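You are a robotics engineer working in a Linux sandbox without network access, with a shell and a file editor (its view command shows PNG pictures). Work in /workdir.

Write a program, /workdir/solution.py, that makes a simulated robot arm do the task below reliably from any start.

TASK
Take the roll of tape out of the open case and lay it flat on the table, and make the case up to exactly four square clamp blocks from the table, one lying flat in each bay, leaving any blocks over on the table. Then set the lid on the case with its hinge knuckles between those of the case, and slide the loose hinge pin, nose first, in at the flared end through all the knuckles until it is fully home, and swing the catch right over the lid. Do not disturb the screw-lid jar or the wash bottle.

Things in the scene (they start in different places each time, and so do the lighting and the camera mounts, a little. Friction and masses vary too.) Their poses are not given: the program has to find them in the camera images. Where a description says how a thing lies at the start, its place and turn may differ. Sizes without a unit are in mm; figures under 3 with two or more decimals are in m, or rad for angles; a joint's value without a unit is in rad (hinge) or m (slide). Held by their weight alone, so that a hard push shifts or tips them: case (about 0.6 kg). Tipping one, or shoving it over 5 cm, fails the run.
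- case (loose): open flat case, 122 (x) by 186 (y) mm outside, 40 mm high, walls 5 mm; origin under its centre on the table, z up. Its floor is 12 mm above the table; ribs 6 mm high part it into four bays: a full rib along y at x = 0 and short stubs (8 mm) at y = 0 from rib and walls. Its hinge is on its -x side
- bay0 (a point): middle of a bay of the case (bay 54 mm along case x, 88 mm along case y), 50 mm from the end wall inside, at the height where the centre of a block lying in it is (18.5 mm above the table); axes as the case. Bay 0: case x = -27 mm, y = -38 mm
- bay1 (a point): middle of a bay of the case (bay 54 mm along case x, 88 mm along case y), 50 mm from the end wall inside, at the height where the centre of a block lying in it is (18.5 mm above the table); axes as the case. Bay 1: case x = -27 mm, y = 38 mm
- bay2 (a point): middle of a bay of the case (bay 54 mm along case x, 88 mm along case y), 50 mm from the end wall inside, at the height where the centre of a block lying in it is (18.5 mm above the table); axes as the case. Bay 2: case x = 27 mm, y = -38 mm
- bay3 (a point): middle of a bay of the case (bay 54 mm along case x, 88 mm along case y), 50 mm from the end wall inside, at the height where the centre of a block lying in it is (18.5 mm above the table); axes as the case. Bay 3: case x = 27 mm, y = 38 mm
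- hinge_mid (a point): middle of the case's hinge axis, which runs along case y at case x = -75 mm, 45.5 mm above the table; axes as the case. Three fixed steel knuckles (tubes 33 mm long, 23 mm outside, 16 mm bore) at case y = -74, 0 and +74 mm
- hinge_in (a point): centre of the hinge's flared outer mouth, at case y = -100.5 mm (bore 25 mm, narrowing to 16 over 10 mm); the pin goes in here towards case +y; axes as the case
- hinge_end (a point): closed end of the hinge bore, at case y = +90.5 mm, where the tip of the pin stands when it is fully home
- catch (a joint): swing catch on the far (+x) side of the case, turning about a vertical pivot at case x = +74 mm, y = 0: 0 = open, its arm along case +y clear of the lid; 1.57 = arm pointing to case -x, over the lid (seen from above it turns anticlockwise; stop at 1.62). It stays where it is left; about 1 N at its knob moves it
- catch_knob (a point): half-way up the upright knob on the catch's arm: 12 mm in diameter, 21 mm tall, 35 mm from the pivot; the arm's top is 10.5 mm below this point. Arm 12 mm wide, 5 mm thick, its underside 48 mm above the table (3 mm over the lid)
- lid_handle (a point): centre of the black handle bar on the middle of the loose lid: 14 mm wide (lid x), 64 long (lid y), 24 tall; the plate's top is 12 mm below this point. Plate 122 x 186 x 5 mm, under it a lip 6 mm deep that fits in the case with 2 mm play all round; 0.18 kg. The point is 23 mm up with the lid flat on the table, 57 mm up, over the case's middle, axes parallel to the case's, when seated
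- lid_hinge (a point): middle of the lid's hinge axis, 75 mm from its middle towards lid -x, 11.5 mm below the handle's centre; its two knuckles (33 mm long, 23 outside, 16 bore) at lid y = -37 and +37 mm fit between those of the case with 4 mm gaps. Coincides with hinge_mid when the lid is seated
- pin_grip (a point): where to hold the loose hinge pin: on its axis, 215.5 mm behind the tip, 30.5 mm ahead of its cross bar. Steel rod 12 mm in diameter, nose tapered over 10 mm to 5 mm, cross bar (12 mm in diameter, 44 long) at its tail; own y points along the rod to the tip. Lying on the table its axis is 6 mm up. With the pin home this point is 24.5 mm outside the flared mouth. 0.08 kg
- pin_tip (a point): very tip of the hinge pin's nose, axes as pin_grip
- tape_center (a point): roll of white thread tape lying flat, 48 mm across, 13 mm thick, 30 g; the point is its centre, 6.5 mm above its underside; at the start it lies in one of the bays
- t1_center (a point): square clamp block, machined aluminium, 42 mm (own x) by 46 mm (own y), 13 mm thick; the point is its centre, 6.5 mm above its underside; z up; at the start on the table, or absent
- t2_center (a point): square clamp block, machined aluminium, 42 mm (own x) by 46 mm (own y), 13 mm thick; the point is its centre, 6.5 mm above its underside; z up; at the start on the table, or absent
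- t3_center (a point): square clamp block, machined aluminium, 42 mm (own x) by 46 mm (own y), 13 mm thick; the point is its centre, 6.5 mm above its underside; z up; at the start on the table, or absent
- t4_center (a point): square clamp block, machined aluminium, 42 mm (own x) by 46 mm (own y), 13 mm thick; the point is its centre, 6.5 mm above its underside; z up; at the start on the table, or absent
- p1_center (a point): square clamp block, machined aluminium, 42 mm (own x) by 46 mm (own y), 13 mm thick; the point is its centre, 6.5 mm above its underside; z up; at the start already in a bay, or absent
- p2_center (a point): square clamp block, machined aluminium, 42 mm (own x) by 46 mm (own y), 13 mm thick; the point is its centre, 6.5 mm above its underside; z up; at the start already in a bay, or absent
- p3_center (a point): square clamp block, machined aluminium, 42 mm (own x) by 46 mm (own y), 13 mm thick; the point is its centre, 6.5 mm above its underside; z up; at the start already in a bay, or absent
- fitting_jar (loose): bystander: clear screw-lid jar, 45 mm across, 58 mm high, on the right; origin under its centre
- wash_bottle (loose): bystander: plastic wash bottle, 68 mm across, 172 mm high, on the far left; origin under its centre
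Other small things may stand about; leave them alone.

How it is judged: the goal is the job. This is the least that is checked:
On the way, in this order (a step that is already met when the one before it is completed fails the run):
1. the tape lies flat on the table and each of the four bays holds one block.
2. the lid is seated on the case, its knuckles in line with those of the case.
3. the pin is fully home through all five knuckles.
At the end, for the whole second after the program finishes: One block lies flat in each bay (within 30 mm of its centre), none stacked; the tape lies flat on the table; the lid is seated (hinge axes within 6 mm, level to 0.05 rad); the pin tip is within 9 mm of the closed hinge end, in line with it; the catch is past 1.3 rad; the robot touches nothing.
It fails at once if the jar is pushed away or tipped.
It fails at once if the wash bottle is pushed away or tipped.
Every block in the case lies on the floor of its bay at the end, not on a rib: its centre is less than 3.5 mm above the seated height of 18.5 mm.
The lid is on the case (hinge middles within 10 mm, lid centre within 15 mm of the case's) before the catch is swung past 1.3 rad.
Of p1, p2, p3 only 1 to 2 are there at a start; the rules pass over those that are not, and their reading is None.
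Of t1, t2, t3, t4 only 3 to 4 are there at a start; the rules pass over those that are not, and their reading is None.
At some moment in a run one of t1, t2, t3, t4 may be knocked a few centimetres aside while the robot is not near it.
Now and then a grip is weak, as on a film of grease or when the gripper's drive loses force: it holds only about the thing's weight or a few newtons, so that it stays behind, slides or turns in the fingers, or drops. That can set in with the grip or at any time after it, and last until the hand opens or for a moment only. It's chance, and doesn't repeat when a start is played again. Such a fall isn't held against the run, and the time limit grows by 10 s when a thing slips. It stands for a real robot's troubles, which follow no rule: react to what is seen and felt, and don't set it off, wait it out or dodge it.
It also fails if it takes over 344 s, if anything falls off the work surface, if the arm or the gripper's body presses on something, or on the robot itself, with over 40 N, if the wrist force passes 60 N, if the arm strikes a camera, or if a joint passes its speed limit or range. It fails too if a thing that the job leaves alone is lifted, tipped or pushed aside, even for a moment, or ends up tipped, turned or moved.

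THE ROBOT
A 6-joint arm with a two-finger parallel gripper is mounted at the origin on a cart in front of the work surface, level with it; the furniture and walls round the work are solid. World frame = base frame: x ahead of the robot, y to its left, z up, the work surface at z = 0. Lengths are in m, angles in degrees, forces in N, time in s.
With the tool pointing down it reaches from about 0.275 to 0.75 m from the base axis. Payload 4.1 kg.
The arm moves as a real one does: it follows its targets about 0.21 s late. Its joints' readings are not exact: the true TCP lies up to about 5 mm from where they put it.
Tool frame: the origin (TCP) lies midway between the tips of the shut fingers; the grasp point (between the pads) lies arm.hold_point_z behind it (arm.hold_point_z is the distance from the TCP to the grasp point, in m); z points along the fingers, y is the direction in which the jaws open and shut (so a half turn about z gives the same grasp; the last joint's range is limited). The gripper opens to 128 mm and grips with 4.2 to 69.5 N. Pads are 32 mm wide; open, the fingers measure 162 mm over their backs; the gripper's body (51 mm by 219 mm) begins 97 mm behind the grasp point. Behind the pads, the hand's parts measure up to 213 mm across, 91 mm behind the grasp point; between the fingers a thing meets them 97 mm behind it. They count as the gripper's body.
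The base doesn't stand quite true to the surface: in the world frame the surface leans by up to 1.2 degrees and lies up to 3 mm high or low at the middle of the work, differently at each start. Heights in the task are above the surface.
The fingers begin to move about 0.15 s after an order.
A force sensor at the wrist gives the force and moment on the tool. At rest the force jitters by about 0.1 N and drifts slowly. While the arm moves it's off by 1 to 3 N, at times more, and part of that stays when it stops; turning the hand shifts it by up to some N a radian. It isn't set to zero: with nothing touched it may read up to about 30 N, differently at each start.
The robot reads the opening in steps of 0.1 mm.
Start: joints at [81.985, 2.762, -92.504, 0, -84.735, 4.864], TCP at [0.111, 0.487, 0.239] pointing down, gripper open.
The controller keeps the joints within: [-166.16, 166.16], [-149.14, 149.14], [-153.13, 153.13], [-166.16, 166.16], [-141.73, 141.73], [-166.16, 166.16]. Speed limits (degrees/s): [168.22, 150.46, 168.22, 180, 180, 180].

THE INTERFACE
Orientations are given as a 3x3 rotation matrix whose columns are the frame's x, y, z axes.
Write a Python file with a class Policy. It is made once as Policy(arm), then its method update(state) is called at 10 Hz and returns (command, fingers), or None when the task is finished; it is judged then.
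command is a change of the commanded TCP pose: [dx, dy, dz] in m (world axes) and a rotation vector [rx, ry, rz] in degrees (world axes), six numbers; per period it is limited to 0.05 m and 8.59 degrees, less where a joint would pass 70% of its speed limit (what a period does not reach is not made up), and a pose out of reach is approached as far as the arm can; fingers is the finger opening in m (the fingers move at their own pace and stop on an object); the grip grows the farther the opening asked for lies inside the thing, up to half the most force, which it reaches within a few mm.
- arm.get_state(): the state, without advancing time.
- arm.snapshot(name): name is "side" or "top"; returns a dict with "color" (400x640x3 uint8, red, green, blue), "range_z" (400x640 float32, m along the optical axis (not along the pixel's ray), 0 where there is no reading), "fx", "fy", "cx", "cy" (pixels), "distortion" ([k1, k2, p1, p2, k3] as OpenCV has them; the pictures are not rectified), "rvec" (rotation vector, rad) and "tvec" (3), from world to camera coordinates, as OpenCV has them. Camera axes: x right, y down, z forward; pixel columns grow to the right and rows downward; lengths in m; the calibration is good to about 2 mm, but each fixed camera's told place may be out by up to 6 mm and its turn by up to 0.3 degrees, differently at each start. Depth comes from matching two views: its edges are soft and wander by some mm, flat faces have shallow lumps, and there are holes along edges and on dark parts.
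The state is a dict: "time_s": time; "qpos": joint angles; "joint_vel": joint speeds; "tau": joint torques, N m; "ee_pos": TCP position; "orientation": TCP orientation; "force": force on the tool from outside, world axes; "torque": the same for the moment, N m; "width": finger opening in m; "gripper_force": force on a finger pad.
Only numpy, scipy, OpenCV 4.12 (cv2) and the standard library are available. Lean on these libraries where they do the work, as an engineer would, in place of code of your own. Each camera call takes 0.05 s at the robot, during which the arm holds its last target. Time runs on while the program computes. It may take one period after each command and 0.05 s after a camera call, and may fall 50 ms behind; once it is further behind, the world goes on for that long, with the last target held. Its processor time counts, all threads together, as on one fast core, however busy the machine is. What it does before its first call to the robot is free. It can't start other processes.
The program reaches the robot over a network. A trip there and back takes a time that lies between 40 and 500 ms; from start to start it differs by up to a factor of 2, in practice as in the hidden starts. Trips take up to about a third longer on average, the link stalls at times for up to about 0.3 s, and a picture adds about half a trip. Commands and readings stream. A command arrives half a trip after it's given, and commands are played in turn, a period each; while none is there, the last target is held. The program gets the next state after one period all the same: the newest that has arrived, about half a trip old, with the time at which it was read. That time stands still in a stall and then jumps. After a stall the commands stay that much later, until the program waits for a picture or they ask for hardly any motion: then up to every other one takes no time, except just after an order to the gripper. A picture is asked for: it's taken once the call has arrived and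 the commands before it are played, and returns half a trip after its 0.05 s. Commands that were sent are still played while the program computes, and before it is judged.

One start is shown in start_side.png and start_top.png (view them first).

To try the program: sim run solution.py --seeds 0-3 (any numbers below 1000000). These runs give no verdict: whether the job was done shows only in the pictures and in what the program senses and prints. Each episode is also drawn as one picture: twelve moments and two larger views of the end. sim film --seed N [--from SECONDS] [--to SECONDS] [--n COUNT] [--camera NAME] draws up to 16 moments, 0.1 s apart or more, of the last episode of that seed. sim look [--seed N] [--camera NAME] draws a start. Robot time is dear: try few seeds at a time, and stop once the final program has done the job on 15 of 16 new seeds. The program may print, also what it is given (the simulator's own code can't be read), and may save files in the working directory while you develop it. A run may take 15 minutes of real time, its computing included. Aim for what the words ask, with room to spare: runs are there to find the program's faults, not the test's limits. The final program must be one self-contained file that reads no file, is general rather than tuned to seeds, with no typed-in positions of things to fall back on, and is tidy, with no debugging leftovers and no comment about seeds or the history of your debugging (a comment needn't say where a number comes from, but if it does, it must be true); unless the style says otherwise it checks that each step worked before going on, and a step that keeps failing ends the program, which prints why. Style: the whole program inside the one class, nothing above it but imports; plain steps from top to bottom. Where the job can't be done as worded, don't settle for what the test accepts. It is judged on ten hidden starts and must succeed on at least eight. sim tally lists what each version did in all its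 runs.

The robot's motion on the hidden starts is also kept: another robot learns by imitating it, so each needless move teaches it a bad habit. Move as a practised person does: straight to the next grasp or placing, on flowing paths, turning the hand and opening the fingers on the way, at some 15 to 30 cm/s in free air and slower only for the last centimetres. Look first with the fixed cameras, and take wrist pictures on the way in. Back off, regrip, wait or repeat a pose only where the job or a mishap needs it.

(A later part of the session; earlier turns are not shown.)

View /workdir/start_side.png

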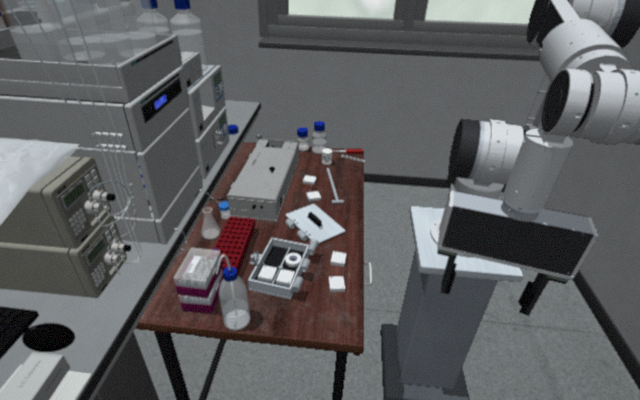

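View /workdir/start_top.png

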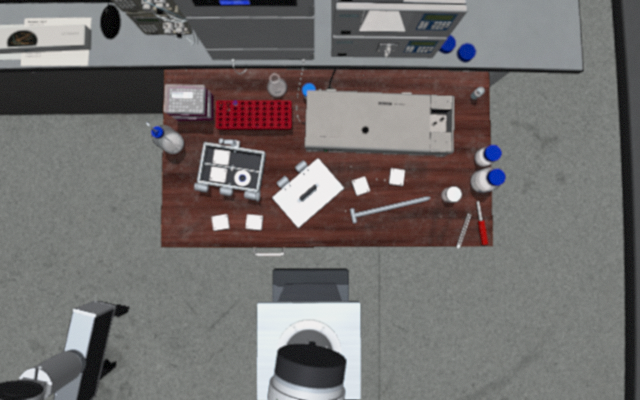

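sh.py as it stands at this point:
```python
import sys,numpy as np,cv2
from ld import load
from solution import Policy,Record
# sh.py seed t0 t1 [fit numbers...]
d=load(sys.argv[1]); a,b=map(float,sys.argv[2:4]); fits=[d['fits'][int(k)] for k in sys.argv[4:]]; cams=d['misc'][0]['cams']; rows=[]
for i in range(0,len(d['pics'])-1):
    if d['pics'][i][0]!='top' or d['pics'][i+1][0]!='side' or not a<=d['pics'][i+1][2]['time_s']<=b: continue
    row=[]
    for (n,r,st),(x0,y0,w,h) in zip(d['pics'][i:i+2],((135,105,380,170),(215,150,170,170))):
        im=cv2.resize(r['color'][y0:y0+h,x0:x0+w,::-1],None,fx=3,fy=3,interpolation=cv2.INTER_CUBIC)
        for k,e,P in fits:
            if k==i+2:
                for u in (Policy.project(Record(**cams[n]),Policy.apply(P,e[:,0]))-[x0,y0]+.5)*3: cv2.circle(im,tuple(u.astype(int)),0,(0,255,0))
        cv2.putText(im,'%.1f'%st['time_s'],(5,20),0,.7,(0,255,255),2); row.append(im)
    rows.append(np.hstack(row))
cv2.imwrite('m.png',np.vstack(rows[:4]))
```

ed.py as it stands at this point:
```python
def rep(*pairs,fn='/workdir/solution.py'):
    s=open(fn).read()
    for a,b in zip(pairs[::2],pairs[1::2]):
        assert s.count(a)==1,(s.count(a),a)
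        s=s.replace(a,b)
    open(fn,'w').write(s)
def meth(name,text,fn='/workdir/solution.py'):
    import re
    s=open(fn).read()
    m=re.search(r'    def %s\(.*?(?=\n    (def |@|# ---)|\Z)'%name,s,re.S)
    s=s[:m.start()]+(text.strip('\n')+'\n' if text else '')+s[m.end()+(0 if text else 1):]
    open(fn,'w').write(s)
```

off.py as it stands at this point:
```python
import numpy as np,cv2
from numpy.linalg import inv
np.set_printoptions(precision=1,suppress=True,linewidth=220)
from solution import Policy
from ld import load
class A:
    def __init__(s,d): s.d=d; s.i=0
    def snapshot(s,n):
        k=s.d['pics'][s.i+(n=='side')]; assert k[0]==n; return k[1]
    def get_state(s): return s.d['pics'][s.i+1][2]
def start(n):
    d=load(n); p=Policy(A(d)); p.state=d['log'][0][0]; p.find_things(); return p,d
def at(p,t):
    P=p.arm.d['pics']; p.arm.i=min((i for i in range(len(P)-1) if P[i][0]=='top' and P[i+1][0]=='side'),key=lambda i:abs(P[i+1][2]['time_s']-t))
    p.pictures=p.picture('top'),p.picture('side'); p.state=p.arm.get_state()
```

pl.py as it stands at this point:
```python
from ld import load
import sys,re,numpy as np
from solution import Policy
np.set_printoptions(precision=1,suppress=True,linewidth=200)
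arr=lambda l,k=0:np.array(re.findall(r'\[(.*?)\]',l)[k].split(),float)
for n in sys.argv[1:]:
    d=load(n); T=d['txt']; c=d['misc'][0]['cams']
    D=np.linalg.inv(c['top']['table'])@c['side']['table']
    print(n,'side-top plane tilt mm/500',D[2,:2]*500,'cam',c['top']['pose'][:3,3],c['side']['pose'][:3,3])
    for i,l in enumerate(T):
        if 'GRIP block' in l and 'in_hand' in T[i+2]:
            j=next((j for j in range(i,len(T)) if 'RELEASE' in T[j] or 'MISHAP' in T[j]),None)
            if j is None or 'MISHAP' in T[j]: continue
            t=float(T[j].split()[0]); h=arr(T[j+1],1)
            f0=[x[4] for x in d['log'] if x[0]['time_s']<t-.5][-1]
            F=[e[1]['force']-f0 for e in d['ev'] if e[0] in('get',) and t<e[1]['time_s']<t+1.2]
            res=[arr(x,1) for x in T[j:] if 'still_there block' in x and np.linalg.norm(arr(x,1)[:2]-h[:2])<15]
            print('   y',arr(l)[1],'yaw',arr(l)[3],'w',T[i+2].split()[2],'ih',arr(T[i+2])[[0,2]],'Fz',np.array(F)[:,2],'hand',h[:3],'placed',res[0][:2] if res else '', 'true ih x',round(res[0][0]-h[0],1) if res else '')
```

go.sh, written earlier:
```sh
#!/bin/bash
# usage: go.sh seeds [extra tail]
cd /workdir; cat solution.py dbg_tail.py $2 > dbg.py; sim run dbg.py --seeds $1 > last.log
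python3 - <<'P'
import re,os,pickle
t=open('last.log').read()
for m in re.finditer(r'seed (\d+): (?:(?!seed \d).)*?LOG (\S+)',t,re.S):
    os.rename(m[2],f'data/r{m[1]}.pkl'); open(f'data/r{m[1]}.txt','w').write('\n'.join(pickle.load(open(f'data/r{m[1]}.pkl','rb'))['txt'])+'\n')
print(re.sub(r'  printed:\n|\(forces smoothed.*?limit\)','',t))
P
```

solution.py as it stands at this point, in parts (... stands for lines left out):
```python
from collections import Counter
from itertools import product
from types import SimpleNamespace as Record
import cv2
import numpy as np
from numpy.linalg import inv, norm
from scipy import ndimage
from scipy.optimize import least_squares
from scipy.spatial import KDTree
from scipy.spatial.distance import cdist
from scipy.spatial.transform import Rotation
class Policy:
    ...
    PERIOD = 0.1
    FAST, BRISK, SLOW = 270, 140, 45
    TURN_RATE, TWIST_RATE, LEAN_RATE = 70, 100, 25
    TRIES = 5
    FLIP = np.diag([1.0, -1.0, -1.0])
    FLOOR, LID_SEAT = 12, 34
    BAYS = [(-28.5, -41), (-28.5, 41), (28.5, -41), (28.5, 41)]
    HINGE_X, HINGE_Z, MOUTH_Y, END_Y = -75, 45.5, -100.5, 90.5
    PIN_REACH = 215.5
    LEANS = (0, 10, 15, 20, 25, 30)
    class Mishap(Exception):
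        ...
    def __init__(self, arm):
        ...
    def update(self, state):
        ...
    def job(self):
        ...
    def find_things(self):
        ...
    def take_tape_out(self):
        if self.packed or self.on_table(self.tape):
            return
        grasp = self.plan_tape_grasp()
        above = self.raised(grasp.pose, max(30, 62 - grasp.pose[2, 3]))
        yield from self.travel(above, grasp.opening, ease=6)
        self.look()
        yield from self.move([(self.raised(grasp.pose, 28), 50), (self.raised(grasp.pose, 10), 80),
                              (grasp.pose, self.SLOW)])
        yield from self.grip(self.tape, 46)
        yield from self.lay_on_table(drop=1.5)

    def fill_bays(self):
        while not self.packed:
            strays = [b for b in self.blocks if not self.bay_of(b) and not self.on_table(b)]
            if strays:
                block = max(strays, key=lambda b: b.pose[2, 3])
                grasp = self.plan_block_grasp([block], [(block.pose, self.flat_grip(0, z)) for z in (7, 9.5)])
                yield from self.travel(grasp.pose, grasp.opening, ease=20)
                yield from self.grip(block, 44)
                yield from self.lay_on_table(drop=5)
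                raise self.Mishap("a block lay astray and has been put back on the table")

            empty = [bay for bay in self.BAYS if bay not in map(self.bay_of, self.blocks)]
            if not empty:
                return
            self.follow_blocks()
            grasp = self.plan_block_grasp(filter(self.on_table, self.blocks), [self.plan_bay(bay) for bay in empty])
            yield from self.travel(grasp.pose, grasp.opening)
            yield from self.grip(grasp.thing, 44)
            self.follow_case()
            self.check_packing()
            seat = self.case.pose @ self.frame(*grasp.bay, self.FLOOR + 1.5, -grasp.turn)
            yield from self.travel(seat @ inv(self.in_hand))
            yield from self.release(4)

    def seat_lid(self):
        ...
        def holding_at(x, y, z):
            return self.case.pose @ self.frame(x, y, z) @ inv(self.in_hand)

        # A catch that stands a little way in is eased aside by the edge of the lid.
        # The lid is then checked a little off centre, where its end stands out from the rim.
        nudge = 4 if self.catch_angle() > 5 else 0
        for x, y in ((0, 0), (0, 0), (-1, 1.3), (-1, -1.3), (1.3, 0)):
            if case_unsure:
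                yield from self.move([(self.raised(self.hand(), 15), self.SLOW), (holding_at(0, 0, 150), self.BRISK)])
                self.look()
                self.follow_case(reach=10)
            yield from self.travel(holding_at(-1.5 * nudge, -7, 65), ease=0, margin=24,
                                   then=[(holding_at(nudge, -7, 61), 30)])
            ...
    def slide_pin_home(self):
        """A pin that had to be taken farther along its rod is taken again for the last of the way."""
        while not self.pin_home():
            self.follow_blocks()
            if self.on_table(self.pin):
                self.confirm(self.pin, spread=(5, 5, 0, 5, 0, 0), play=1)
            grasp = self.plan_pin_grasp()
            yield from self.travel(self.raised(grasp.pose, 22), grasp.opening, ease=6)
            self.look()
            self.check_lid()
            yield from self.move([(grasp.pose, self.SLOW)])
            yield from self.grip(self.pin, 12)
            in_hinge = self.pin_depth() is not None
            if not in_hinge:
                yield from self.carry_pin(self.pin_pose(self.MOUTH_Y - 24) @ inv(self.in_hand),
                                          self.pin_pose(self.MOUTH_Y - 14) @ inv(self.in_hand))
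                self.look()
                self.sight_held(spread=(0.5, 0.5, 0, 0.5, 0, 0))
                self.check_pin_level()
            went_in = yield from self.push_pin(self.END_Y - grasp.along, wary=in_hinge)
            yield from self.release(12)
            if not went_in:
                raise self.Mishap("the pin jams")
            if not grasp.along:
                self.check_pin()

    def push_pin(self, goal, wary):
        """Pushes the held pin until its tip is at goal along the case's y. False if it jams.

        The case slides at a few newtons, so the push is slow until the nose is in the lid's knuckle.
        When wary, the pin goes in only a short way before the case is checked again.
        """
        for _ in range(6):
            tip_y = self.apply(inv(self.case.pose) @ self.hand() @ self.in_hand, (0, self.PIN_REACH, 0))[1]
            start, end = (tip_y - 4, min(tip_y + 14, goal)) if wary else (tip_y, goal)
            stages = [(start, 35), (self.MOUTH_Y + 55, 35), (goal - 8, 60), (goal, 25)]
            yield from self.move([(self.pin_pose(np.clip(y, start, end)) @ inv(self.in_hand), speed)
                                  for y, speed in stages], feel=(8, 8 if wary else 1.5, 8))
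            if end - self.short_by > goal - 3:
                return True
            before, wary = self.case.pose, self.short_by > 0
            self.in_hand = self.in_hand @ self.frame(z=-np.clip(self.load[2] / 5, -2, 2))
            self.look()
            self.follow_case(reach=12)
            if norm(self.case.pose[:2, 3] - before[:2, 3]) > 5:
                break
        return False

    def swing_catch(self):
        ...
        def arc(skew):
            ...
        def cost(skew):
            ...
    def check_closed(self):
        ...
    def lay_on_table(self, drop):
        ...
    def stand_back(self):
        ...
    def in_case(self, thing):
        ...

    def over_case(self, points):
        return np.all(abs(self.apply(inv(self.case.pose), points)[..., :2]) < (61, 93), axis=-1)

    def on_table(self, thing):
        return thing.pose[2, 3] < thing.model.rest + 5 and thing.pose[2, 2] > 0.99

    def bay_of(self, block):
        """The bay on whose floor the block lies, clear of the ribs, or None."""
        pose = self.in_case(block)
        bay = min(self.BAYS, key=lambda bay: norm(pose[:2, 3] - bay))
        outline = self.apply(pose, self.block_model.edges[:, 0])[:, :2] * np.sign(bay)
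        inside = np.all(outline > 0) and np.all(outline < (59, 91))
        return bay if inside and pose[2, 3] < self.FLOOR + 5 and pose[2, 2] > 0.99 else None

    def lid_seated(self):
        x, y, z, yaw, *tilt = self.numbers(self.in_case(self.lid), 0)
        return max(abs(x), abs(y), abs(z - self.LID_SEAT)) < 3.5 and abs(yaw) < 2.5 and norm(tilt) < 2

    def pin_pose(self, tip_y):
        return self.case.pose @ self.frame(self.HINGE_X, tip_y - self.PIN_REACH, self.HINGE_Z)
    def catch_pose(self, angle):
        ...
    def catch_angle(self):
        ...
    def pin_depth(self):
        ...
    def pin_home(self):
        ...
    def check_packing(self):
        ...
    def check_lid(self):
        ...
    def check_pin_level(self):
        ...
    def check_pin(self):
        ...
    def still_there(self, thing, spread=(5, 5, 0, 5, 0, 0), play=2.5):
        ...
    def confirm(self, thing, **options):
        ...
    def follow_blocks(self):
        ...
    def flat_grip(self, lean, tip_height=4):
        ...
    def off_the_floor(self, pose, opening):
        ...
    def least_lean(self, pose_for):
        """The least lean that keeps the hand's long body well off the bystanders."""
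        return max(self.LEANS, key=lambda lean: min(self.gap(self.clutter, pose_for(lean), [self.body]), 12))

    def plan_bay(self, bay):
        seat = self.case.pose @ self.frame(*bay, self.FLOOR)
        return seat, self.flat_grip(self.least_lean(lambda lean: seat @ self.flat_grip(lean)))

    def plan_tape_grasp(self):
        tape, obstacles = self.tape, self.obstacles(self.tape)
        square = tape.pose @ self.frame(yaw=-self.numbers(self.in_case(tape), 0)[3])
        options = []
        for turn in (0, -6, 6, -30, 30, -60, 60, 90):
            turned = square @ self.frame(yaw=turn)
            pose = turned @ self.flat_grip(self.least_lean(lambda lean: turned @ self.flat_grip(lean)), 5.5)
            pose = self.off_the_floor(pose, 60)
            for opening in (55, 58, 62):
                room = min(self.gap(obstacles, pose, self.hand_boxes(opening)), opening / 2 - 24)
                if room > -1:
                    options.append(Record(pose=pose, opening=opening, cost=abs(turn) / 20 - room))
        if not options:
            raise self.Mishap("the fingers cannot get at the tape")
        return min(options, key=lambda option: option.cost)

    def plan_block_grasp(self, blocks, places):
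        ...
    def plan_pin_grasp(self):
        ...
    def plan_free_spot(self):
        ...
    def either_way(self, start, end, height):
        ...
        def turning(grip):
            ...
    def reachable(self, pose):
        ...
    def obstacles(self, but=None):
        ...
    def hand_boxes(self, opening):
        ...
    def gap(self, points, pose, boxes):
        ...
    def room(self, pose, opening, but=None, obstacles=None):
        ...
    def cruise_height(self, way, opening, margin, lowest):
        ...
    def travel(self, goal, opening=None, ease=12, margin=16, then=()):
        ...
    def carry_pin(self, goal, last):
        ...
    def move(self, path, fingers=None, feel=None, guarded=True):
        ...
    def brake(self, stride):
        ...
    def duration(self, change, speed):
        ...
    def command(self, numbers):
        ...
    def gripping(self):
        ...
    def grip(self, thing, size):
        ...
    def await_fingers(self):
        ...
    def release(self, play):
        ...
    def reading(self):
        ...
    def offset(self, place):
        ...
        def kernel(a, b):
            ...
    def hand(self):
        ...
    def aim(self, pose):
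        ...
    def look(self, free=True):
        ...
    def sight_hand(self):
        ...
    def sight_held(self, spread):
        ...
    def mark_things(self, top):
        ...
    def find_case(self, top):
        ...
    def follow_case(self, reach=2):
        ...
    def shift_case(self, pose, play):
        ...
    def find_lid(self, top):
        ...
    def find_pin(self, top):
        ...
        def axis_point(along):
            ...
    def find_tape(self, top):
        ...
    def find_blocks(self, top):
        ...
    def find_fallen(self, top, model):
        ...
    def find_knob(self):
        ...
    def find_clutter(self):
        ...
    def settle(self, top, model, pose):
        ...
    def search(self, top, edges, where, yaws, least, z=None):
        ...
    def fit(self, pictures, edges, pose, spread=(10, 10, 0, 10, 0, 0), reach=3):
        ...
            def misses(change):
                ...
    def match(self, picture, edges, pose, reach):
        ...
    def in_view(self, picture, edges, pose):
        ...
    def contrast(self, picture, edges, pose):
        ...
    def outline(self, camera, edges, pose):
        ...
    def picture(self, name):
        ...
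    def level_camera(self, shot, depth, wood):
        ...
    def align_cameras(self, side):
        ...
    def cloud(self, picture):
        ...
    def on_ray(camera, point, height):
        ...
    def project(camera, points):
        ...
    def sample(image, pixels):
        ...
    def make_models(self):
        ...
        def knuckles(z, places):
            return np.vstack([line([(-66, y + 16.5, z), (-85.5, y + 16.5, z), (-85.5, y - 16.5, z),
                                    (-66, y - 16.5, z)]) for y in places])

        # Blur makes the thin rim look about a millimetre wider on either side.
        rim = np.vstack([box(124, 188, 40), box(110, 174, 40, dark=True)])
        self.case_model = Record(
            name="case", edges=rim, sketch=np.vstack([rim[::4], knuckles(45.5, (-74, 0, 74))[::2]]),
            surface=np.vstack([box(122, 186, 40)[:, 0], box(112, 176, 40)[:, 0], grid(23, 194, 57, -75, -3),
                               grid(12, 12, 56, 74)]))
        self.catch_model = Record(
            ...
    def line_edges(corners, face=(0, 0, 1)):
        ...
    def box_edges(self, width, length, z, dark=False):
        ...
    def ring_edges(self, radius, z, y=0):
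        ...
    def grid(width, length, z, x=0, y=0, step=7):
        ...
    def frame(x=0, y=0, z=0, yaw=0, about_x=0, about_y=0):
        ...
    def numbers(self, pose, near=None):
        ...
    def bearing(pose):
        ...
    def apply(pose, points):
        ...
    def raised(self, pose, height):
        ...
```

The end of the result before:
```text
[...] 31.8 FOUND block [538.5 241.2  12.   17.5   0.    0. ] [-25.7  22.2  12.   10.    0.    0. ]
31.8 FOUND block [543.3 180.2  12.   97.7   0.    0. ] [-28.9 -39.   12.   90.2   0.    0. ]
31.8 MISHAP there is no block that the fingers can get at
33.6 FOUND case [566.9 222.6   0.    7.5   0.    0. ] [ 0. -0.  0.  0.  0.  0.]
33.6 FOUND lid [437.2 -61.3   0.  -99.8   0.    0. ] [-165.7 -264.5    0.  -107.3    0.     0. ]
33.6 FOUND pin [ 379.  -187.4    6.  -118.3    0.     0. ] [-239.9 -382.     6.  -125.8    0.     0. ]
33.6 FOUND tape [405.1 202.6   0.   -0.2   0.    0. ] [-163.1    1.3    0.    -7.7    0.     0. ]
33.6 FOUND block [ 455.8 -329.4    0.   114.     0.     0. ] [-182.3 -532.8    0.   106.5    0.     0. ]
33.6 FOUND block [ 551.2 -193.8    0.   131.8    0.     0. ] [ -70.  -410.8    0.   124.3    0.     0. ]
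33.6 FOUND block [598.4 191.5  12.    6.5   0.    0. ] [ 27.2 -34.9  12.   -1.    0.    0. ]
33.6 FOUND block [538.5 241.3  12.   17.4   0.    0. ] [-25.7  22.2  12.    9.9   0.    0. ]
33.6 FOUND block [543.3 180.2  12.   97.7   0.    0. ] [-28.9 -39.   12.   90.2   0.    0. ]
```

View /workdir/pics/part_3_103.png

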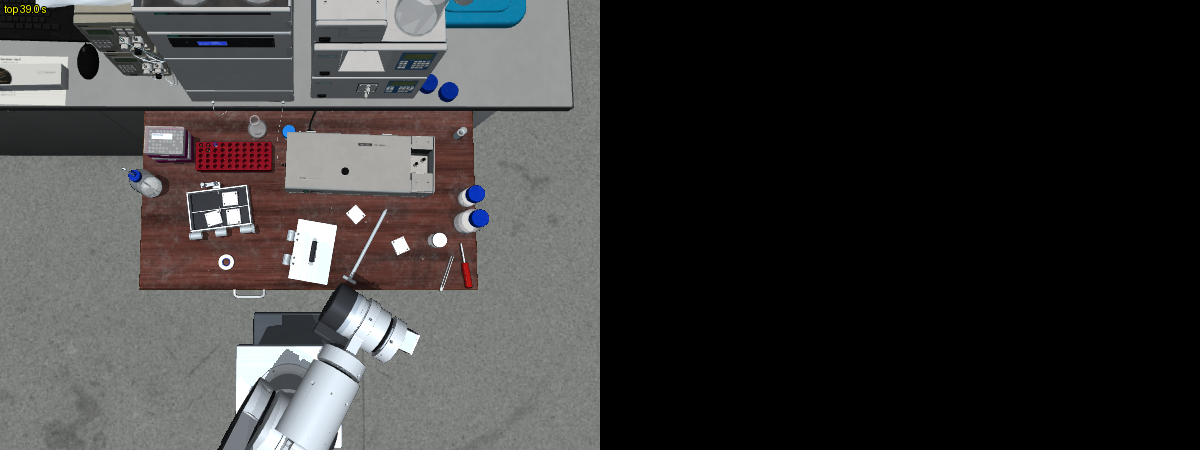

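```bash
cd /workdir && sed -n '/^42.8/,$p' data/r101.txt | grep -v "FOUND block\|force" | cut -c1-170; k=$(grep "^60.1.*still_there lid" data/r101.txt | grep -o "#[0-9]*" | tr -d '#'); python3 sh.py 101 55 61 $k
```

View /workdir/m.png

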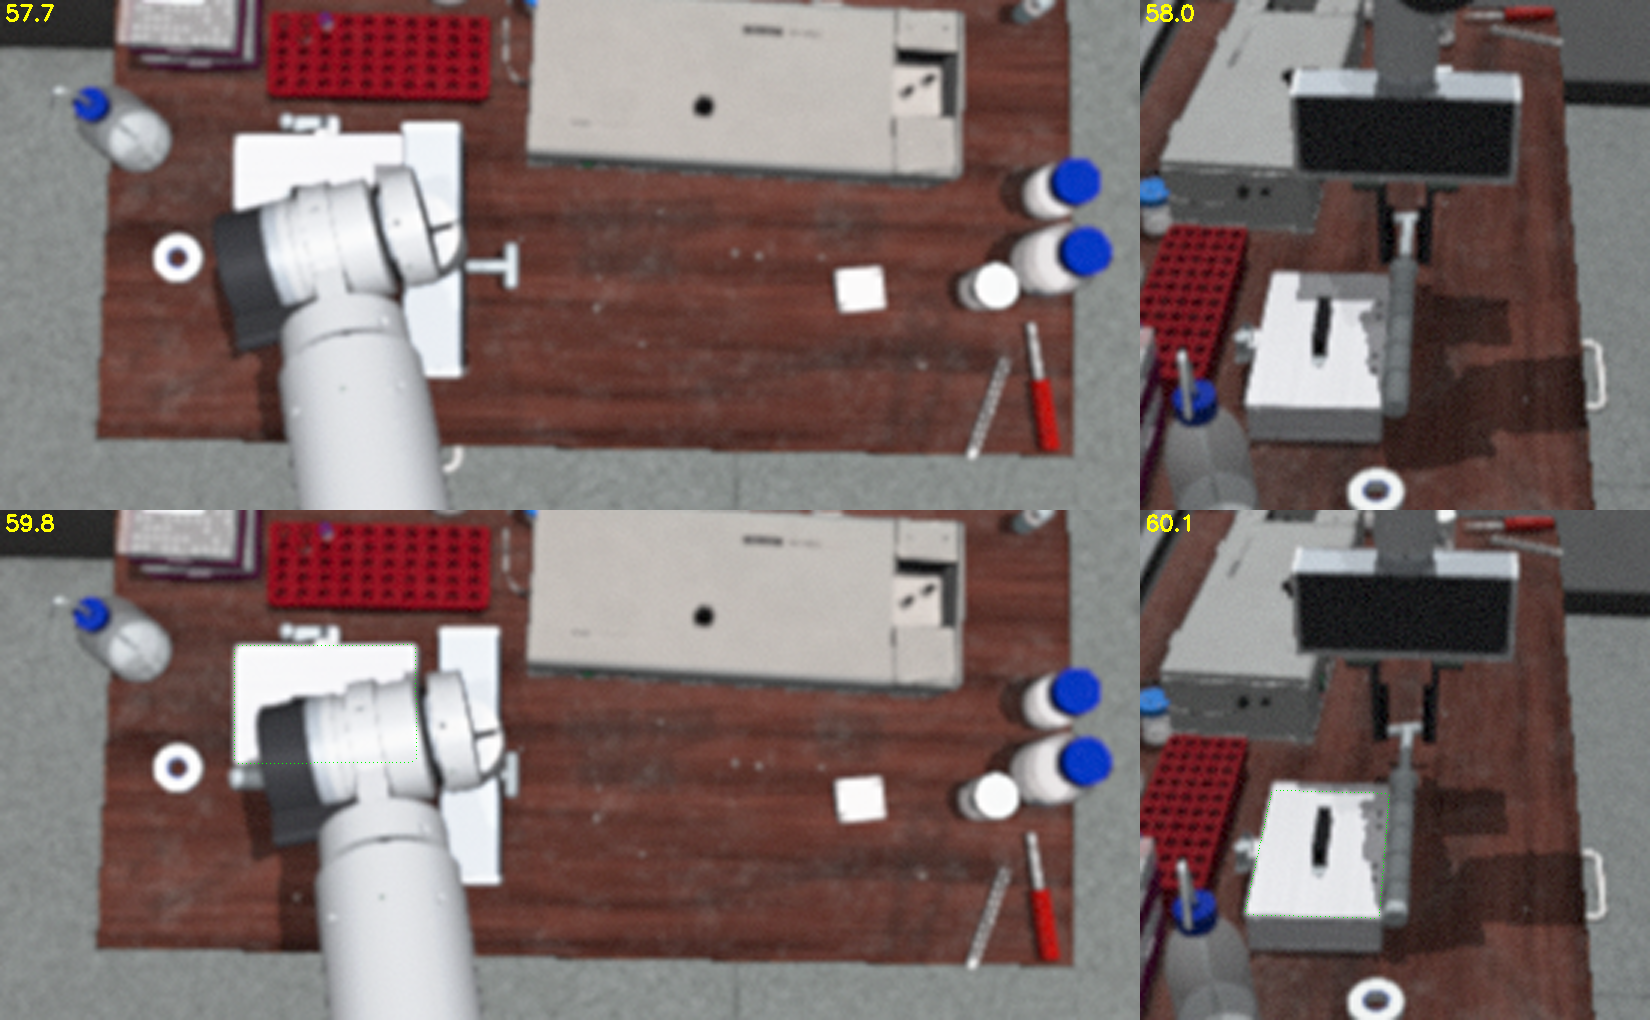

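```bash
cd /workdir && tail -42 data/r101.txt | grep -v "FOUND block\|force" | cut -c1-170; python3 - <<'P'
from ed import *
meth('bay_of','''
    def bay_of(self, block):
        """The bay on whose floor the block lies, clear of the ribs, or None."""
        pose = self.in_case(block)
        bay = min(self.BAYS, key=lambda bay: norm(pose[:2, 3] - bay))
        clear = self.gap(self.case_model.ribs, pose, [self.block_model.box]) > 0
        flat = pose[2, 3] < self.FLOOR + 5 and pose[2, 2] > 0.99
        return bay if clear and flat and norm(pose[:2, 3] - bay) < 28 else None
''')
rep('''            surface=np.vstack([box(122, 186, 40)[:, 0], box(112, 176, 40)[:, 0], grid(23, 194, 57, -75, -3),
                               grid(12, 12, 56, 74)]))''','''            surface=np.vstack([box(122, 186, 40)[:, 0], box(112, 176, 40)[:, 0], grid(23, 194, 57, -75, -3),
                               grid(12, 12, 56, 74)]),
            ribs=np.vstack([grid(0, 176, 18), grid(14, 0, 18), grid(5, 0, 18, -53.5), grid(5, 0, 18, 53.5)]))''',
'''            grasp = self.plan_pin_grasp()
            yield from self.travel(self.raised(grasp.pose, 22), grasp.opening, ease=6)
            self.look()
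            self.check_lid()
            yield from self.move([(grasp.pose, self.SLOW)])
            yield from self.grip(self.pin, 12)
            in_hinge = self.pin_depth() is not None
            if not in_hinge:
                yield from self.carry_pin(self.pin_pose(self.MOUTH_Y - 24) @ inv(self.in_hand),
                                          self.pin_pose(self.MOUTH_Y - 14) @ inv(self.in_hand))
                self.look()
                self.sight_held(spread=(0.5, 0.5, 0, 0.5, 0, 0))
                self.check_pin_level()
''','''            grasp = self.plan_pin_grasp()
            in_hinge = self.pin_depth() is not None
            if in_hinge:
                yield from self.travel(grasp.pose, grasp.opening, ease=6)
                yield from self.grip(self.pin, 12)
            else:
                yield from self.fetch_pin(grasp)
''',
'''    def push_pin(self''','''    def fetch_pin(self, grasp):
        """Picks the pin up and holds it level in front of the flared mouth."""
        yield from self.travel(self.raised(grasp.pose, 22), grasp.opening, ease=6)
        self.look()
        self.check_lid()
        yield from self.move([(grasp.pose, self.SLOW)])
        yield from self.grip(self.pin, 12)
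        yield from self.carry_pin(self.pin_pose(self.MOUTH_Y - 24) @ inv(self.in_hand),
                                  self.pin_pose(self.MOUTH_Y - 14) @ inv(self.in_hand))
        self.look()
        self.sight_held(spread=(0.5, 0.5, 0, 0.5, 0, 0))
        self.check_pin_level()

    def push_pin(self''',
'''        self.look()
        self.check_lid()
        self.find_knob()
        self.check_pin()
''','''        self.look()
        self.check_pin()
        self.confirm(self.lid)
        self.find_knob()
''',
'''            seat = self.case.pose @ self.frame(*grasp.bay, self.FLOOR + 1.5, -grasp.turn)
            yield from self.travel(seat @ inv(self.in_hand))
''','''            yield from self.travel(self.plan_seat(grasp))
''',
'''    def plan_tape_grasp(self):''','''    def plan_seat(self, grasp):
        """The hand's pose for laying the block in its bay, farther out if the next block crowds the fingers."""
        (x, y), obstacles = grasp.bay, self.obstacles(self.held)
        poses = [self.case.pose @ self.frame(x, y + np.copysign(out, y), self.FLOOR + 1.5, -grasp.turn)
                 @ inv(self.in_hand) for out in (0, 2, 4, 6, 8)]
        return max(poses, key=lambda pose: min(self.gap(obstacles, pose, self.hand_boxes(self.eased_grip)), 4))

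    def plan_tape_grasp(self):''')
P
cat > t12.py <<'P'
from off import *
p,d=start(103); at(p,32.3); p.find_things()
print([(p.numbers(p.in_case(b),0),p.bay_of(b)) for b in p.blocks])
P
python3 t12.py; ./go.sh 103-106
```

```text
58.0  #53 still_there block d [2.4 0.2 0.  0.9 0.  0. ] incase [-101.7 -557.7    0.     4.6    0.     0. ] sup 1.0 shown 1.0 err 0.08 
60.1  #54 sight_hand  d [ 0.2  0.3 -0.5 -0.3  0.   0. ] incase [ -75.3 -159.9   56.9   89.7   -0.    -0. ] sup 0.9 shown 0.87 err 0.33 [0.4 0.4 0.4]
60.1  #55 follow_case  d [ 0.6  0.7  0.  -0.2  0.   0. ] incase [ 0.6  0.7 34.  -0.2  0.   0. ] sup 0.84 shown 1.61 err 0.45 
60.1  #56 still_there lid d [ 0.8  0.7 -4.8  0.6  3.3 -1. ] incase [ 1.4  1.4 29.2  0.3  3.3 -1. ] sup 0.87 shown 1.61 err 0.38 
60.1 MISHAP the lid is not seated
62.2 KNOB 5.31
62.2 FOUND case [579.2 216.7   0.    1.8   0.    0. ] [0. 0. 0. 0. 0. 0.]
62.2 FOUND lid [579.3 217.1  34.    1.6   0.5   0. ] [ 0.2  0.4 34.  -0.2  0.5  0. ]
62.2 FOUND pin [510.2  54.4  41.    2.1   1.2   0. ] [ -74.1 -160.    41.     0.3    1.2    0. ]
62.2 FOUND tape [513.  375.2   0.   -0.2   0.    0. ] [-61.1 160.6   0.   -2.1   0.    0. ]
62.2  #57 still_there block d [ 0.1 -0.1  0.   0.3  0.   0. ] incase [-101.6 -557.8    0.     4.9    0.     0. ] sup 1.0 shown 2.0 err 0.15 
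66.0  #58 sight_hand  d [ 0.2  0.2 -0.1 -0.3  0.   0. ] incase [ -74.5 -159.7   52.9   90.     0.    -1.2] sup 0.88 shown 0.85 err 0.33 [0.4 0.4 0.4]
66.0  #59 follow_case  d [ 0.5  0.7  0.  -0.2  0.   0. ] incase [ 0.5  0.7 34.  -0.2  0.   0. ] sup 0.92 shown 1.59 err 0.34 
66.0  #60 still_there lid d [ 0.2  0.1 -1.5  0.2  1.2 -0.5] incase [ 0.7  0.8 32.5  0.   1.2 -0.5] sup 0.94 shown 1.59 err 0.29 
67.1 GRIP pin [509.5  56.4  28.   92.1   0.   -1.2] catch 5.31
67.9  #61 sight_hand  d [-0.4 -0.3 -0.2 -0.3  0.   0. ] incase [ -73.8 -160.2   30.8   90.1    0.    -1.2] sup 0.9 shown 0.86 err 0.36 [0.4 0.4 0.4]
67.9  w 11.35 F 34.68 in_hand [  0.1   0.   10.1 -90.    0.    0. ] [-1.5  0.4  2. ]
70.1  #62 sight_hand  d [-0.4  0.1 -0.2 -0.4  0.   0. ] incase [ -75.  -146.6   35.2   89.6   -0.    -0. ] sup 0.88 shown 0.87 err 0.34 [0.4 0.4 0.4]
70.1  #63 follow_case  d [0.5 0.7 0.  0.1 0.  0. ] incase [ 0.5  0.7 34.   0.1  0.   0. ] sup 0.92 shown 1.56 err 0.26 
71.6 RELEASE [507.5  90.5  32.6  91.8   0.    0. ] w 11.35 F 34.7 short 0.72
72.5  #64 sight_hand  d [-0.2 -0.  -0.2 -0.4  0.   0. ] incase [ -74.9 -125.7   35.2   89.6   -0.     0. ] sup 0.88 shown 0.9 err 0.33 [0.4 0.4 0.4]
72.5  #65 follow_case  d [0.5 0.8 0.  0.1 0.  0. ] incase [ 0.5  0.8 34.   0.1  0.   0. ] sup 0.91 shown 1.41 err 0.28 
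72.5  #66 check_pin  d [ 2.2  0.9  0.   0.   0.  -0. ] incase [ -72.7 -124.5   45.5    0.    -0.    -0. ] sup 1.0 shown 0.62 err 0.16 
74.8 GRIP catch [647.9 256.6  55.5  67.1   0.    0. ] catch 5.31
75.7  #67 sight_hand  d [-0.   1.1  1.2 -0.2  0.   0. ] incase [69.6 34.9 60.3 65.   0.   0. ] sup 0.92 shown 0.86 err 0.32 [0.3 0.4 0.4]
75.7  w 10.88 F 34.75 in_hand [-30.3 -17.9 -59.6 -60.    0.    0. ] [-1.1  0.3  3. ]
79.0 RELEASE [617.6 220.4  55.1 151.8   0.    0. ] w 11.23 F 21.25 short 0
80.2  #68 sight_hand  d [-0.8  0.2 -1.2 -0.5  0.   0. ] incase [ 40.1  -0.8  57.7 149.5  -0.    0.1] sup 0.97 shown 0.77 err 0.18 [0.3 0.6 0.5]
82.8  #69 sight_hand  d [-0.2  0.1 -1.3 -0.3  0.   0. ] incase [  9.3  -0.6 137.4 149.7   0.   -0. ] sup 0.95 shown 0.76 err 0.19 [0.3 0.6 0.5]
82.8  #70 follow_case  d [0.8 0.3 0.  0.1 0.  0. ] incase [ 0.8  0.3 34.   0.1  0.   0. ] sup 0.93 shown 1.64 err 0.19 
82.8  #71 still_there lid d [ 0.  -0.1 -0.8  0.  -0.2  0.9] incase [ 0.8  0.2 33.2  0.1 -0.2  0.9] sup 0.91 shown 1.64 err 0.17 
82.8 KNOB 94.64
82.8  #72 follow_case  d [0.8 0.3 0.  0.1 0.  0. ] incase [ 0.8  0.3 34.   0.1  0.   0. ] sup 0.93 shown 1.64 err 0.19 
82.8  #73 check_pin  d [ 0.3 -0.5  0.   0.   0.  -0. ] incase [ -72.4 -125.    45.5    0.    -0.    -0. ] sup 1.0 shown 1.0 err 0.1 
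[(array([-182.4, -532.8,    0. ,  106.5,    0. ,    0. ]), None), (array([ -70. , -410.8,    0. ,  124.2,    0. ,    0. ]), None), (array([ 27.2, -35. ,  12. ,  -1.1,   0. ,   0. ]), (28.5, -41)), (array([-25.7,  22.2,  12. ,  10. ,   0. ,   0. ]), (-28.5, 41)), (array([-35.5, -39.7,  12. ,  -5.8,   0. ,   0. ]), (-28.5, -41))]
seed 103: ran (73.75 s, 0.99 s of it while the program computed)
  peaks : {'wrist_N': 12.2, 'joint_speed': 0.43}
    LOG data/run_0.023026.pkl
    Done: the case is packed, lidded, pinned and latched.
seed 104: ran (63.73 s, 0.83 s of it while the program computed)
  peaks : {'wrist_N': 10.93, 'joint_speed': 0.5}
    LOG data/run_0.004361.pkl
    Done: the case is packed, lidded, pinned and latched.
seed 105: ran (76.08 s, 1.25 s of it while the program computed)
  peaks : {'wrist_N': 18.49, 'joint_speed': 0.4}
    LOG data/run_0.019160.pkl
    fill_bays: a block does not lie flat in its bay
      at 27.8833
    Done: the case is packed, lidded, pinned and latched.
seed 106: ran (74.67 s, 0.86 s of it while the program computed)
  peaks : {'wrist_N': 13.59, 'joint_speed': 0.46}
    LOG data/run_0.054058.pkl
    Done: the case is packed, lidded, pinned and latched.
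seed 103 drawn, picture: /workdir/pics/film_53_103.png
seed 104 drawn, picture: /workdir/pics/film_53_104.png
seed 105 drawn, picture: /workdir/pics/film_53_105.png
seed 106 drawn, picture: /workdir/pics/film_53_106.png
4 run
```

```bash
cd /workdir && grep "still_there block.* 12\. \|MISHAP\|FOUND block\|RELEASE\|GRIP\| w " data/r105.txt | cut -c1-170 | head -50; python3 pl.py 103 104 105 106 | cut -c1-200; k=$(grep "^27.9.*still_there block" data/r105.txt | grep -o "#[0-9]*" | tr -d '#'); python3 sh.py 105 27 33 $k; python3 -c "
import cv2,numpy as np
m=cv2.imread('m.png');cv2.imwrite('m.png',cv2.resize(np.hstack([m[80:380,130:480],m[210:510,1190:1490]]),None,fx=2.4,fy=2.4))"
```

View /workdir/m.png

```text
0.0 FOUND block [378.7 286.2   0.   53.    0.    0. ] [-196.3   15.3    0.    52.8    0.     0. ]
0.0 FOUND block [ 558.3 -226.7    0.   152.8    0.     0. ] [ -18.8 -498.3    0.   152.5    0.     0. ]
0.0 FOUND block [453.4 184.4   0.   76.5   0.    0. ] [-122.   -86.8    0.    76.3    0.     0. ]
0.0 FOUND block [549.  308.4  12.    1.3   0.    0. ] [-25.8  36.8  12.    1.    0.    0. ]
6.5 GRIP tape [594.  225.9  14.2   0.2   0.    0. ] catch 4.0
7.2  w 45.86 F 34.85 in_hand [-0.3  0.  -5.4 -0.5  0.   0. ] [-0.5  0.4  6.5]
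9.8 RELEASE [411.9 361.4   4.2   0.2   0.    0. ] w 46.21 F 22.68 short 0
13.1 GRIP block [445.8 177.2   1.1 -13.5   0.    0. ] catch 4.0
13.9  w 41.77 F 34.71 in_hand [ 0.5  0.  -3.4 90.   0.   0. ] [-1.2 -0.2  7.8]
13.9  #12 still_there block d [-1.2 -0.2  0.  -1.3  0.   0. ] incase [-27.   36.6  12.   -0.3   0.    0. ] sup 1.0 shown 1.89 err 0.18 
16.2 RELEASE [538.9 223.5  14.1   0.2   0.    0. ] w 41.89 F 14.97 short 0
19.4 GRIP block [372.1 279.8   4.1  53.    0.  -10. ] catch 4.0
20.0  w 45.63 F 34.75 in_hand [-3.7  0.  -5.3  0.   0.  10. ] [-1.6 -0.7  7.9]
20.0  #19 still_there block d [ 1.6 -2.9 -0.  -0.3  0.   0. ] incase [-24.4 -39.7  12.   90.2   0.    0. ] sup 1.0 shown 2.0 err 0.17 
20.0  #20 still_there block d [ 0.1 -0.   0.   0.1  0.   0. ] incase [-26.4  36.3  12.    0.3   0.    0. ] sup 1.0 shown 2.0 err 0.18 
22.7 RELEASE [598.1 305.6  16.3  -0.3   0.  -10. ] w 45.86 F 17.02 short 0
27.2 GRIP block [ 552.4 -234.     1.5  -27.2    0.     0. ] catch 4.0
27.9  w 45.75 F 34.75 in_hand [   0.6    0.    -3.9 -180.     0.     0. ] [-0.6  0.7  4.6]
27.9  #26 still_there block d [-0.9  0.9  0.   0.1  0.   0. ] incase [27.9 42.  12.   0.1  0.   0. ] sup 1.0 shown 2.0 err 0.12 
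27.9  #27 still_there block d [ 6.5 -3.   0.  -0.1  0.   0. ] incase [-21.4 -33.2  12.   90.1   0.    0. ] sup 0.71 shown 2.0 err 0.2 
27.9 MISHAP a block does not lie flat in its bay
28.6 RELEASE [ 552.4 -234.     1.4  -27.2    0.     0. ] w 45.86 F 14.63 short 0
31.8 FOUND block [ 558.3 -226.7    0.   152.7    0.     0. ] [ -12.8 -498.4    0.   153.     0.     0. ]
31.8 FOUND block [602.5 313.8  12.   -0.3   0.    0. ] [28.1 42.3 12.  -0.   0.   0. ]
31.8 FOUND block [548.  308.7  12.   -0.3   0.    0. ] [-26.3  36.9  12.    0.    0.    0. ]
31.8 FOUND block [536.4 239.6  12.   88.8   0.    0. ] [-37.5 -32.2  12.   89.2   0.    0. ]
35.2 GRIP block [ 553.8 -233.     1.5  -27.3    0.     0. ] catch 4.0
35.9  w 45.75 F 34.76 in_hand [  -0.     0.    -3.9 -180.     0.     0. ] [-0.4  0.9  8. ]
35.9  #33 still_there block d [-0.1 -0.3  0.   0.2  0.   0. ] incase [28.  42.  12.   0.1  0.   0. ] sup 1.0 shown 2.0 err 0.12 
35.9  #34 still_there block d [-0.2 -0.4  0.   0.3  0.   0. ] incase [-26.5  36.5  12.    0.3   0.    0. ] sup 1.0 shown 2.0 err 0.16 
35.9  #35 still_there block d [-1.  -3.2  0.   0.8  0.   0. ] incase [-34.3 -33.3  12.   90.    0.    0. ] sup 1.0 shown 2.0 err 0.23 
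39.3 RELEASE [595.1 223.8  14.4  -0.3   0.    0. ] w 45.86 F 14.29 short 0
42.3 GRIP lid [497.4  -1.4  14.6 -17.8   0.    0. ] catch 4.0
43.0  w 13.81 F 34.76 in_hand [ -0.3   0.  -16.8 -90.    0.    0. ] [-0.6  1.4  8.1]
43.0  #41 still_there block d [-0.6 -1.5  0.  -0.   0.   0. ] incase [ 29.3 -39.6  12.  180.    0.    0. ] sup 1.0 shown 2.0 err 0.13 
43.0  #42 still_there block d [-0. -0.  0. -0.  0.  0.] incase [28.  42.  12.   0.1  0.   0. ] sup 1.0 shown 2.0 err 0.12 
43.0  #43 still_there block d [ 0.   0.1  0.  -0.1  0.   0. ] incase [-26.5  36.5  12.    0.2   0.    0. ] sup 1.0 shown 2.0 err 0.17 
43.0  #44 still_there block d [ 0. -0.  0. -0.  0.  0.] incase [-34.2 -33.3  12.   90.    0.    0. ] sup 1.0 shown 2.0 err 0.23 
49.3 RELEASE [566.1 264.1  48.3  90.    0.    0.3] w 13.92 F 14.5 short 0
55.8 GRIP pin [ 424.8 -333.    -0.5   89.9    0.     0. ] catch 4.0
56.5  w 11.35 F 34.72 in_hand [  0.3   0.    4.6 -90.    0.    0. ] [-0.6 -0.3  5.3]
64.6 RELEASE [490.2 139.2  38.5  89.8   0.    0. ] w 11.35 F 34.73 short 0.42
67.6 GRIP catch [638.2 299.9  55.7  33.7   0.    0. ] catch 4.0
68.3  w 10.88 F 34.76 in_hand [-17.5 -30.3 -59.6 -30.    0.    0. ] [-0.1 -0.8  3.4]
71.6 RELEASE [605.7 265.1  55.4 119.7   0.    0. ] w 11.23 F 21.81 short 0
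103 side-top plane tilt mm/500 [-0.7 -2.5] cam [ 407.2  -23.1 1395.1] [ 422.  1064.9  824.6]
   y 288.1 yaw -25.3 w 45.75 ih [-0.6 -4. ] Fz [-0.5 -0.5] hand [-28.1  41.   17.8] placed  true ih x 
   y -204.0 yaw -48.6 w 45.75 ih [ 0.2 -3.9] Fz [0.5 0.5] hand [28.1 40.8 19. ] placed [29.5 42.3] true ih x 1.4
104 side-top plane tilt mm/500 [-0.5 -2.2] cam [ 388.4  -37.1 1373.5] [ 420.2 1069.3  832.3]
   y 230.9 yaw -58.4 w 45.75 ih [ 0.8 -4.2] Fz [-0.1 -0.2] hand [-29.  -41.3  17.6] placed [-28.  -40.2] true ih x 1.0
   y 331.3 yaw -54.2 w 45.75 ih [ 0.2 -4.1] Fz [0.5 0.6] hand [ 28.4 -40.6  17.9] placed [ 33.  -40.2] true ih x 4.6
105 side-top plane tilt mm/500 [-1.1 -4.7] cam [ 408.4    6.4 1396.7] [ 428.4 1049.3  833.4]
   y 177.2 yaw -13.5 w 41.77 ih [ 0.5 -3.4] Fz [0.3 0.4] hand [-29.1 -40.9  17.2] placed [-24.4 -39.7] true ih x 4.7
   y 279.8 yaw 53.0 w 45.63 ih [-3.7 -5.3] Fz [-0.4 -0.4] hand [31.8 40.9 19. ] placed [27.9 42. ] true ih x -3.9
   y -233.0 yaw -27.3 w 45.75 ih [-0.  -3.9] Fz [0.6 0.5] hand [ 28.9 -41.4  18.1] placed [ 29.3 -39.6] true ih x 0.4
106 side-top plane tilt mm/500 [ 1.1 -4.6] cam [ 385.5  -37.4 1375.5] [ 416.8 1048.6  826.5]
   y 271.6 yaw -10.3 w 45.75 ih [-0. -4.] Fz [0.  0.1] hand [-28.6  42.   18.7] placed [-26.3  41.3] true ih x 2.3
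   y 159.9 yaw 18.0 w 45.75 ih [ 0.2 -3.3] Fz [ 0. -0.] hand [ 29.2 -44.6  14.8] placed [ 27.8 -39.5] true ih x -1.4
   y -196.4 yaw 14.2 w 45.51 ih [ 0.1 -6.3] Fz [-0.1  0.2] hand [28.3 41.9 21.4] placed [27.9 42.4] true ih x -0.4
```

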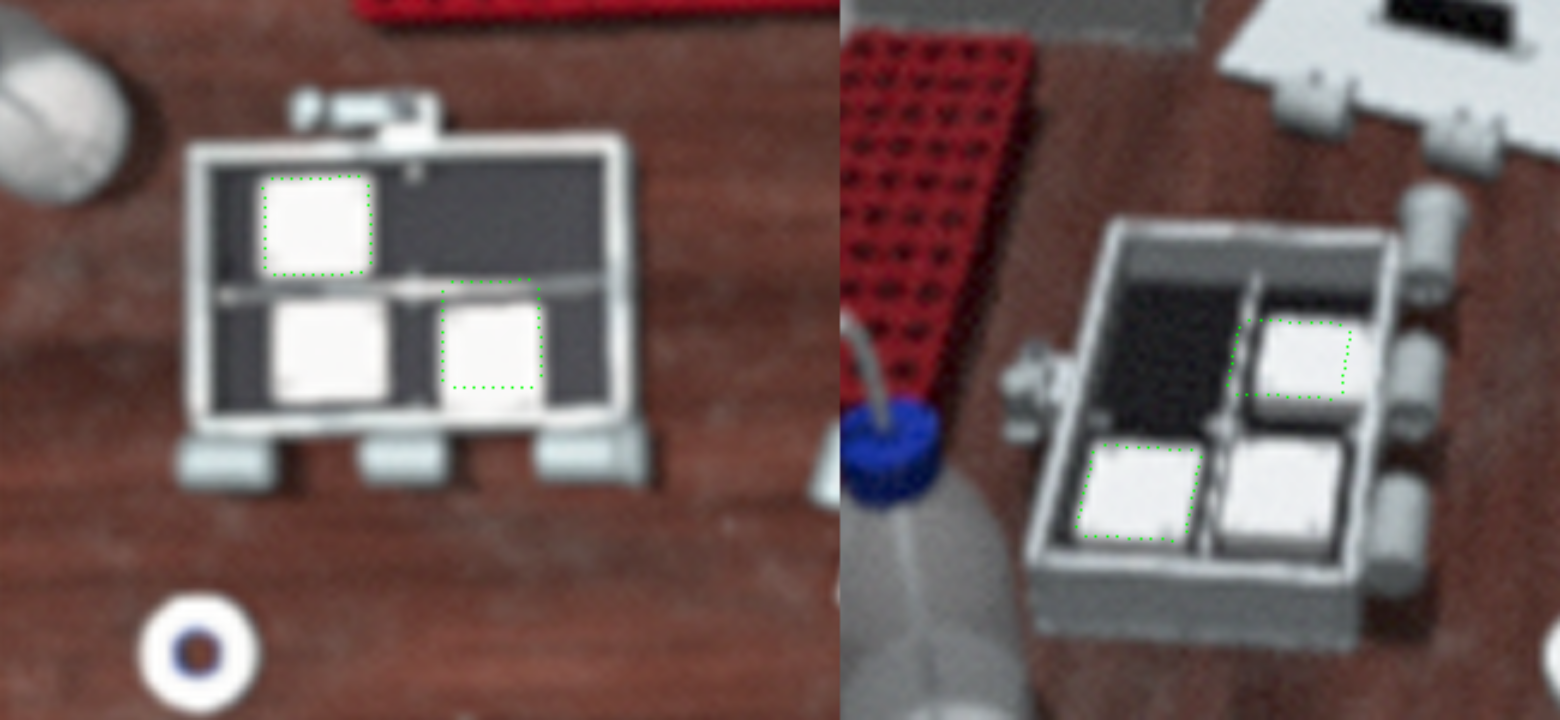

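```bash
cd /workdir && python3 - <<'P'
from ed import *
rep('''        clear = self.gap(self.case_model.ribs, pose, [self.block_model.box]) > 0
''','''        # A block that touches a rib merges with it in the pictures, and so seems to overlap it.
        clear = self.gap(self.case_model.ribs, pose, [self.block_model.box]) > -4
''')
P
awk 'length>120{print FNR": "length}' solution.py; sim run solution.py --seeds 200-203 | sed 's/(forces.*limit)//'
```

```text
seed 200: ran (70.98 s, 0.91 s of it while the program computed)
  peaks : {'wrist_N': 9.28, 'joint_speed': 0.44}
  printed:
    take_tape_out: the tape slipped out of the fingers
    Done: the case is packed, lidded, pinned and latched.
seed 201: ran (85.85 s, 0.9 s of it while the program computed)
  peaks : {'wrist_N': 8.64, 'joint_speed': 0.38}
  printed:
    slide_pin_home: the pin has sagged in the fingers
    Done: the case is packed, lidded, pinned and latched.
seed 202: ran (64.35 s, 0.62 s of it while the program computed)
  peaks : {'wrist_N': 15.09, 'joint_speed': 0.48}
  printed:
    Done: the case is packed, lidded, pinned and latched.
seed 203: ran (72.27 s, 0.7 s of it while the program computed)
  peaks : {'wrist_N': 13.84, 'joint_speed': 0.46}
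  printed:
    Done: the case is packed, lidded, pinned and latched.
seed 200 drawn, picture: /workdir/pics/film_57_200.png
seed 201 drawn, picture: /workdir/pics/film_57_201.png
seed 202 drawn, picture: /workdir/pics/film_57_202.png
seed 203 drawn, picture: /workdir/pics/film_57_203.png
4 run
```

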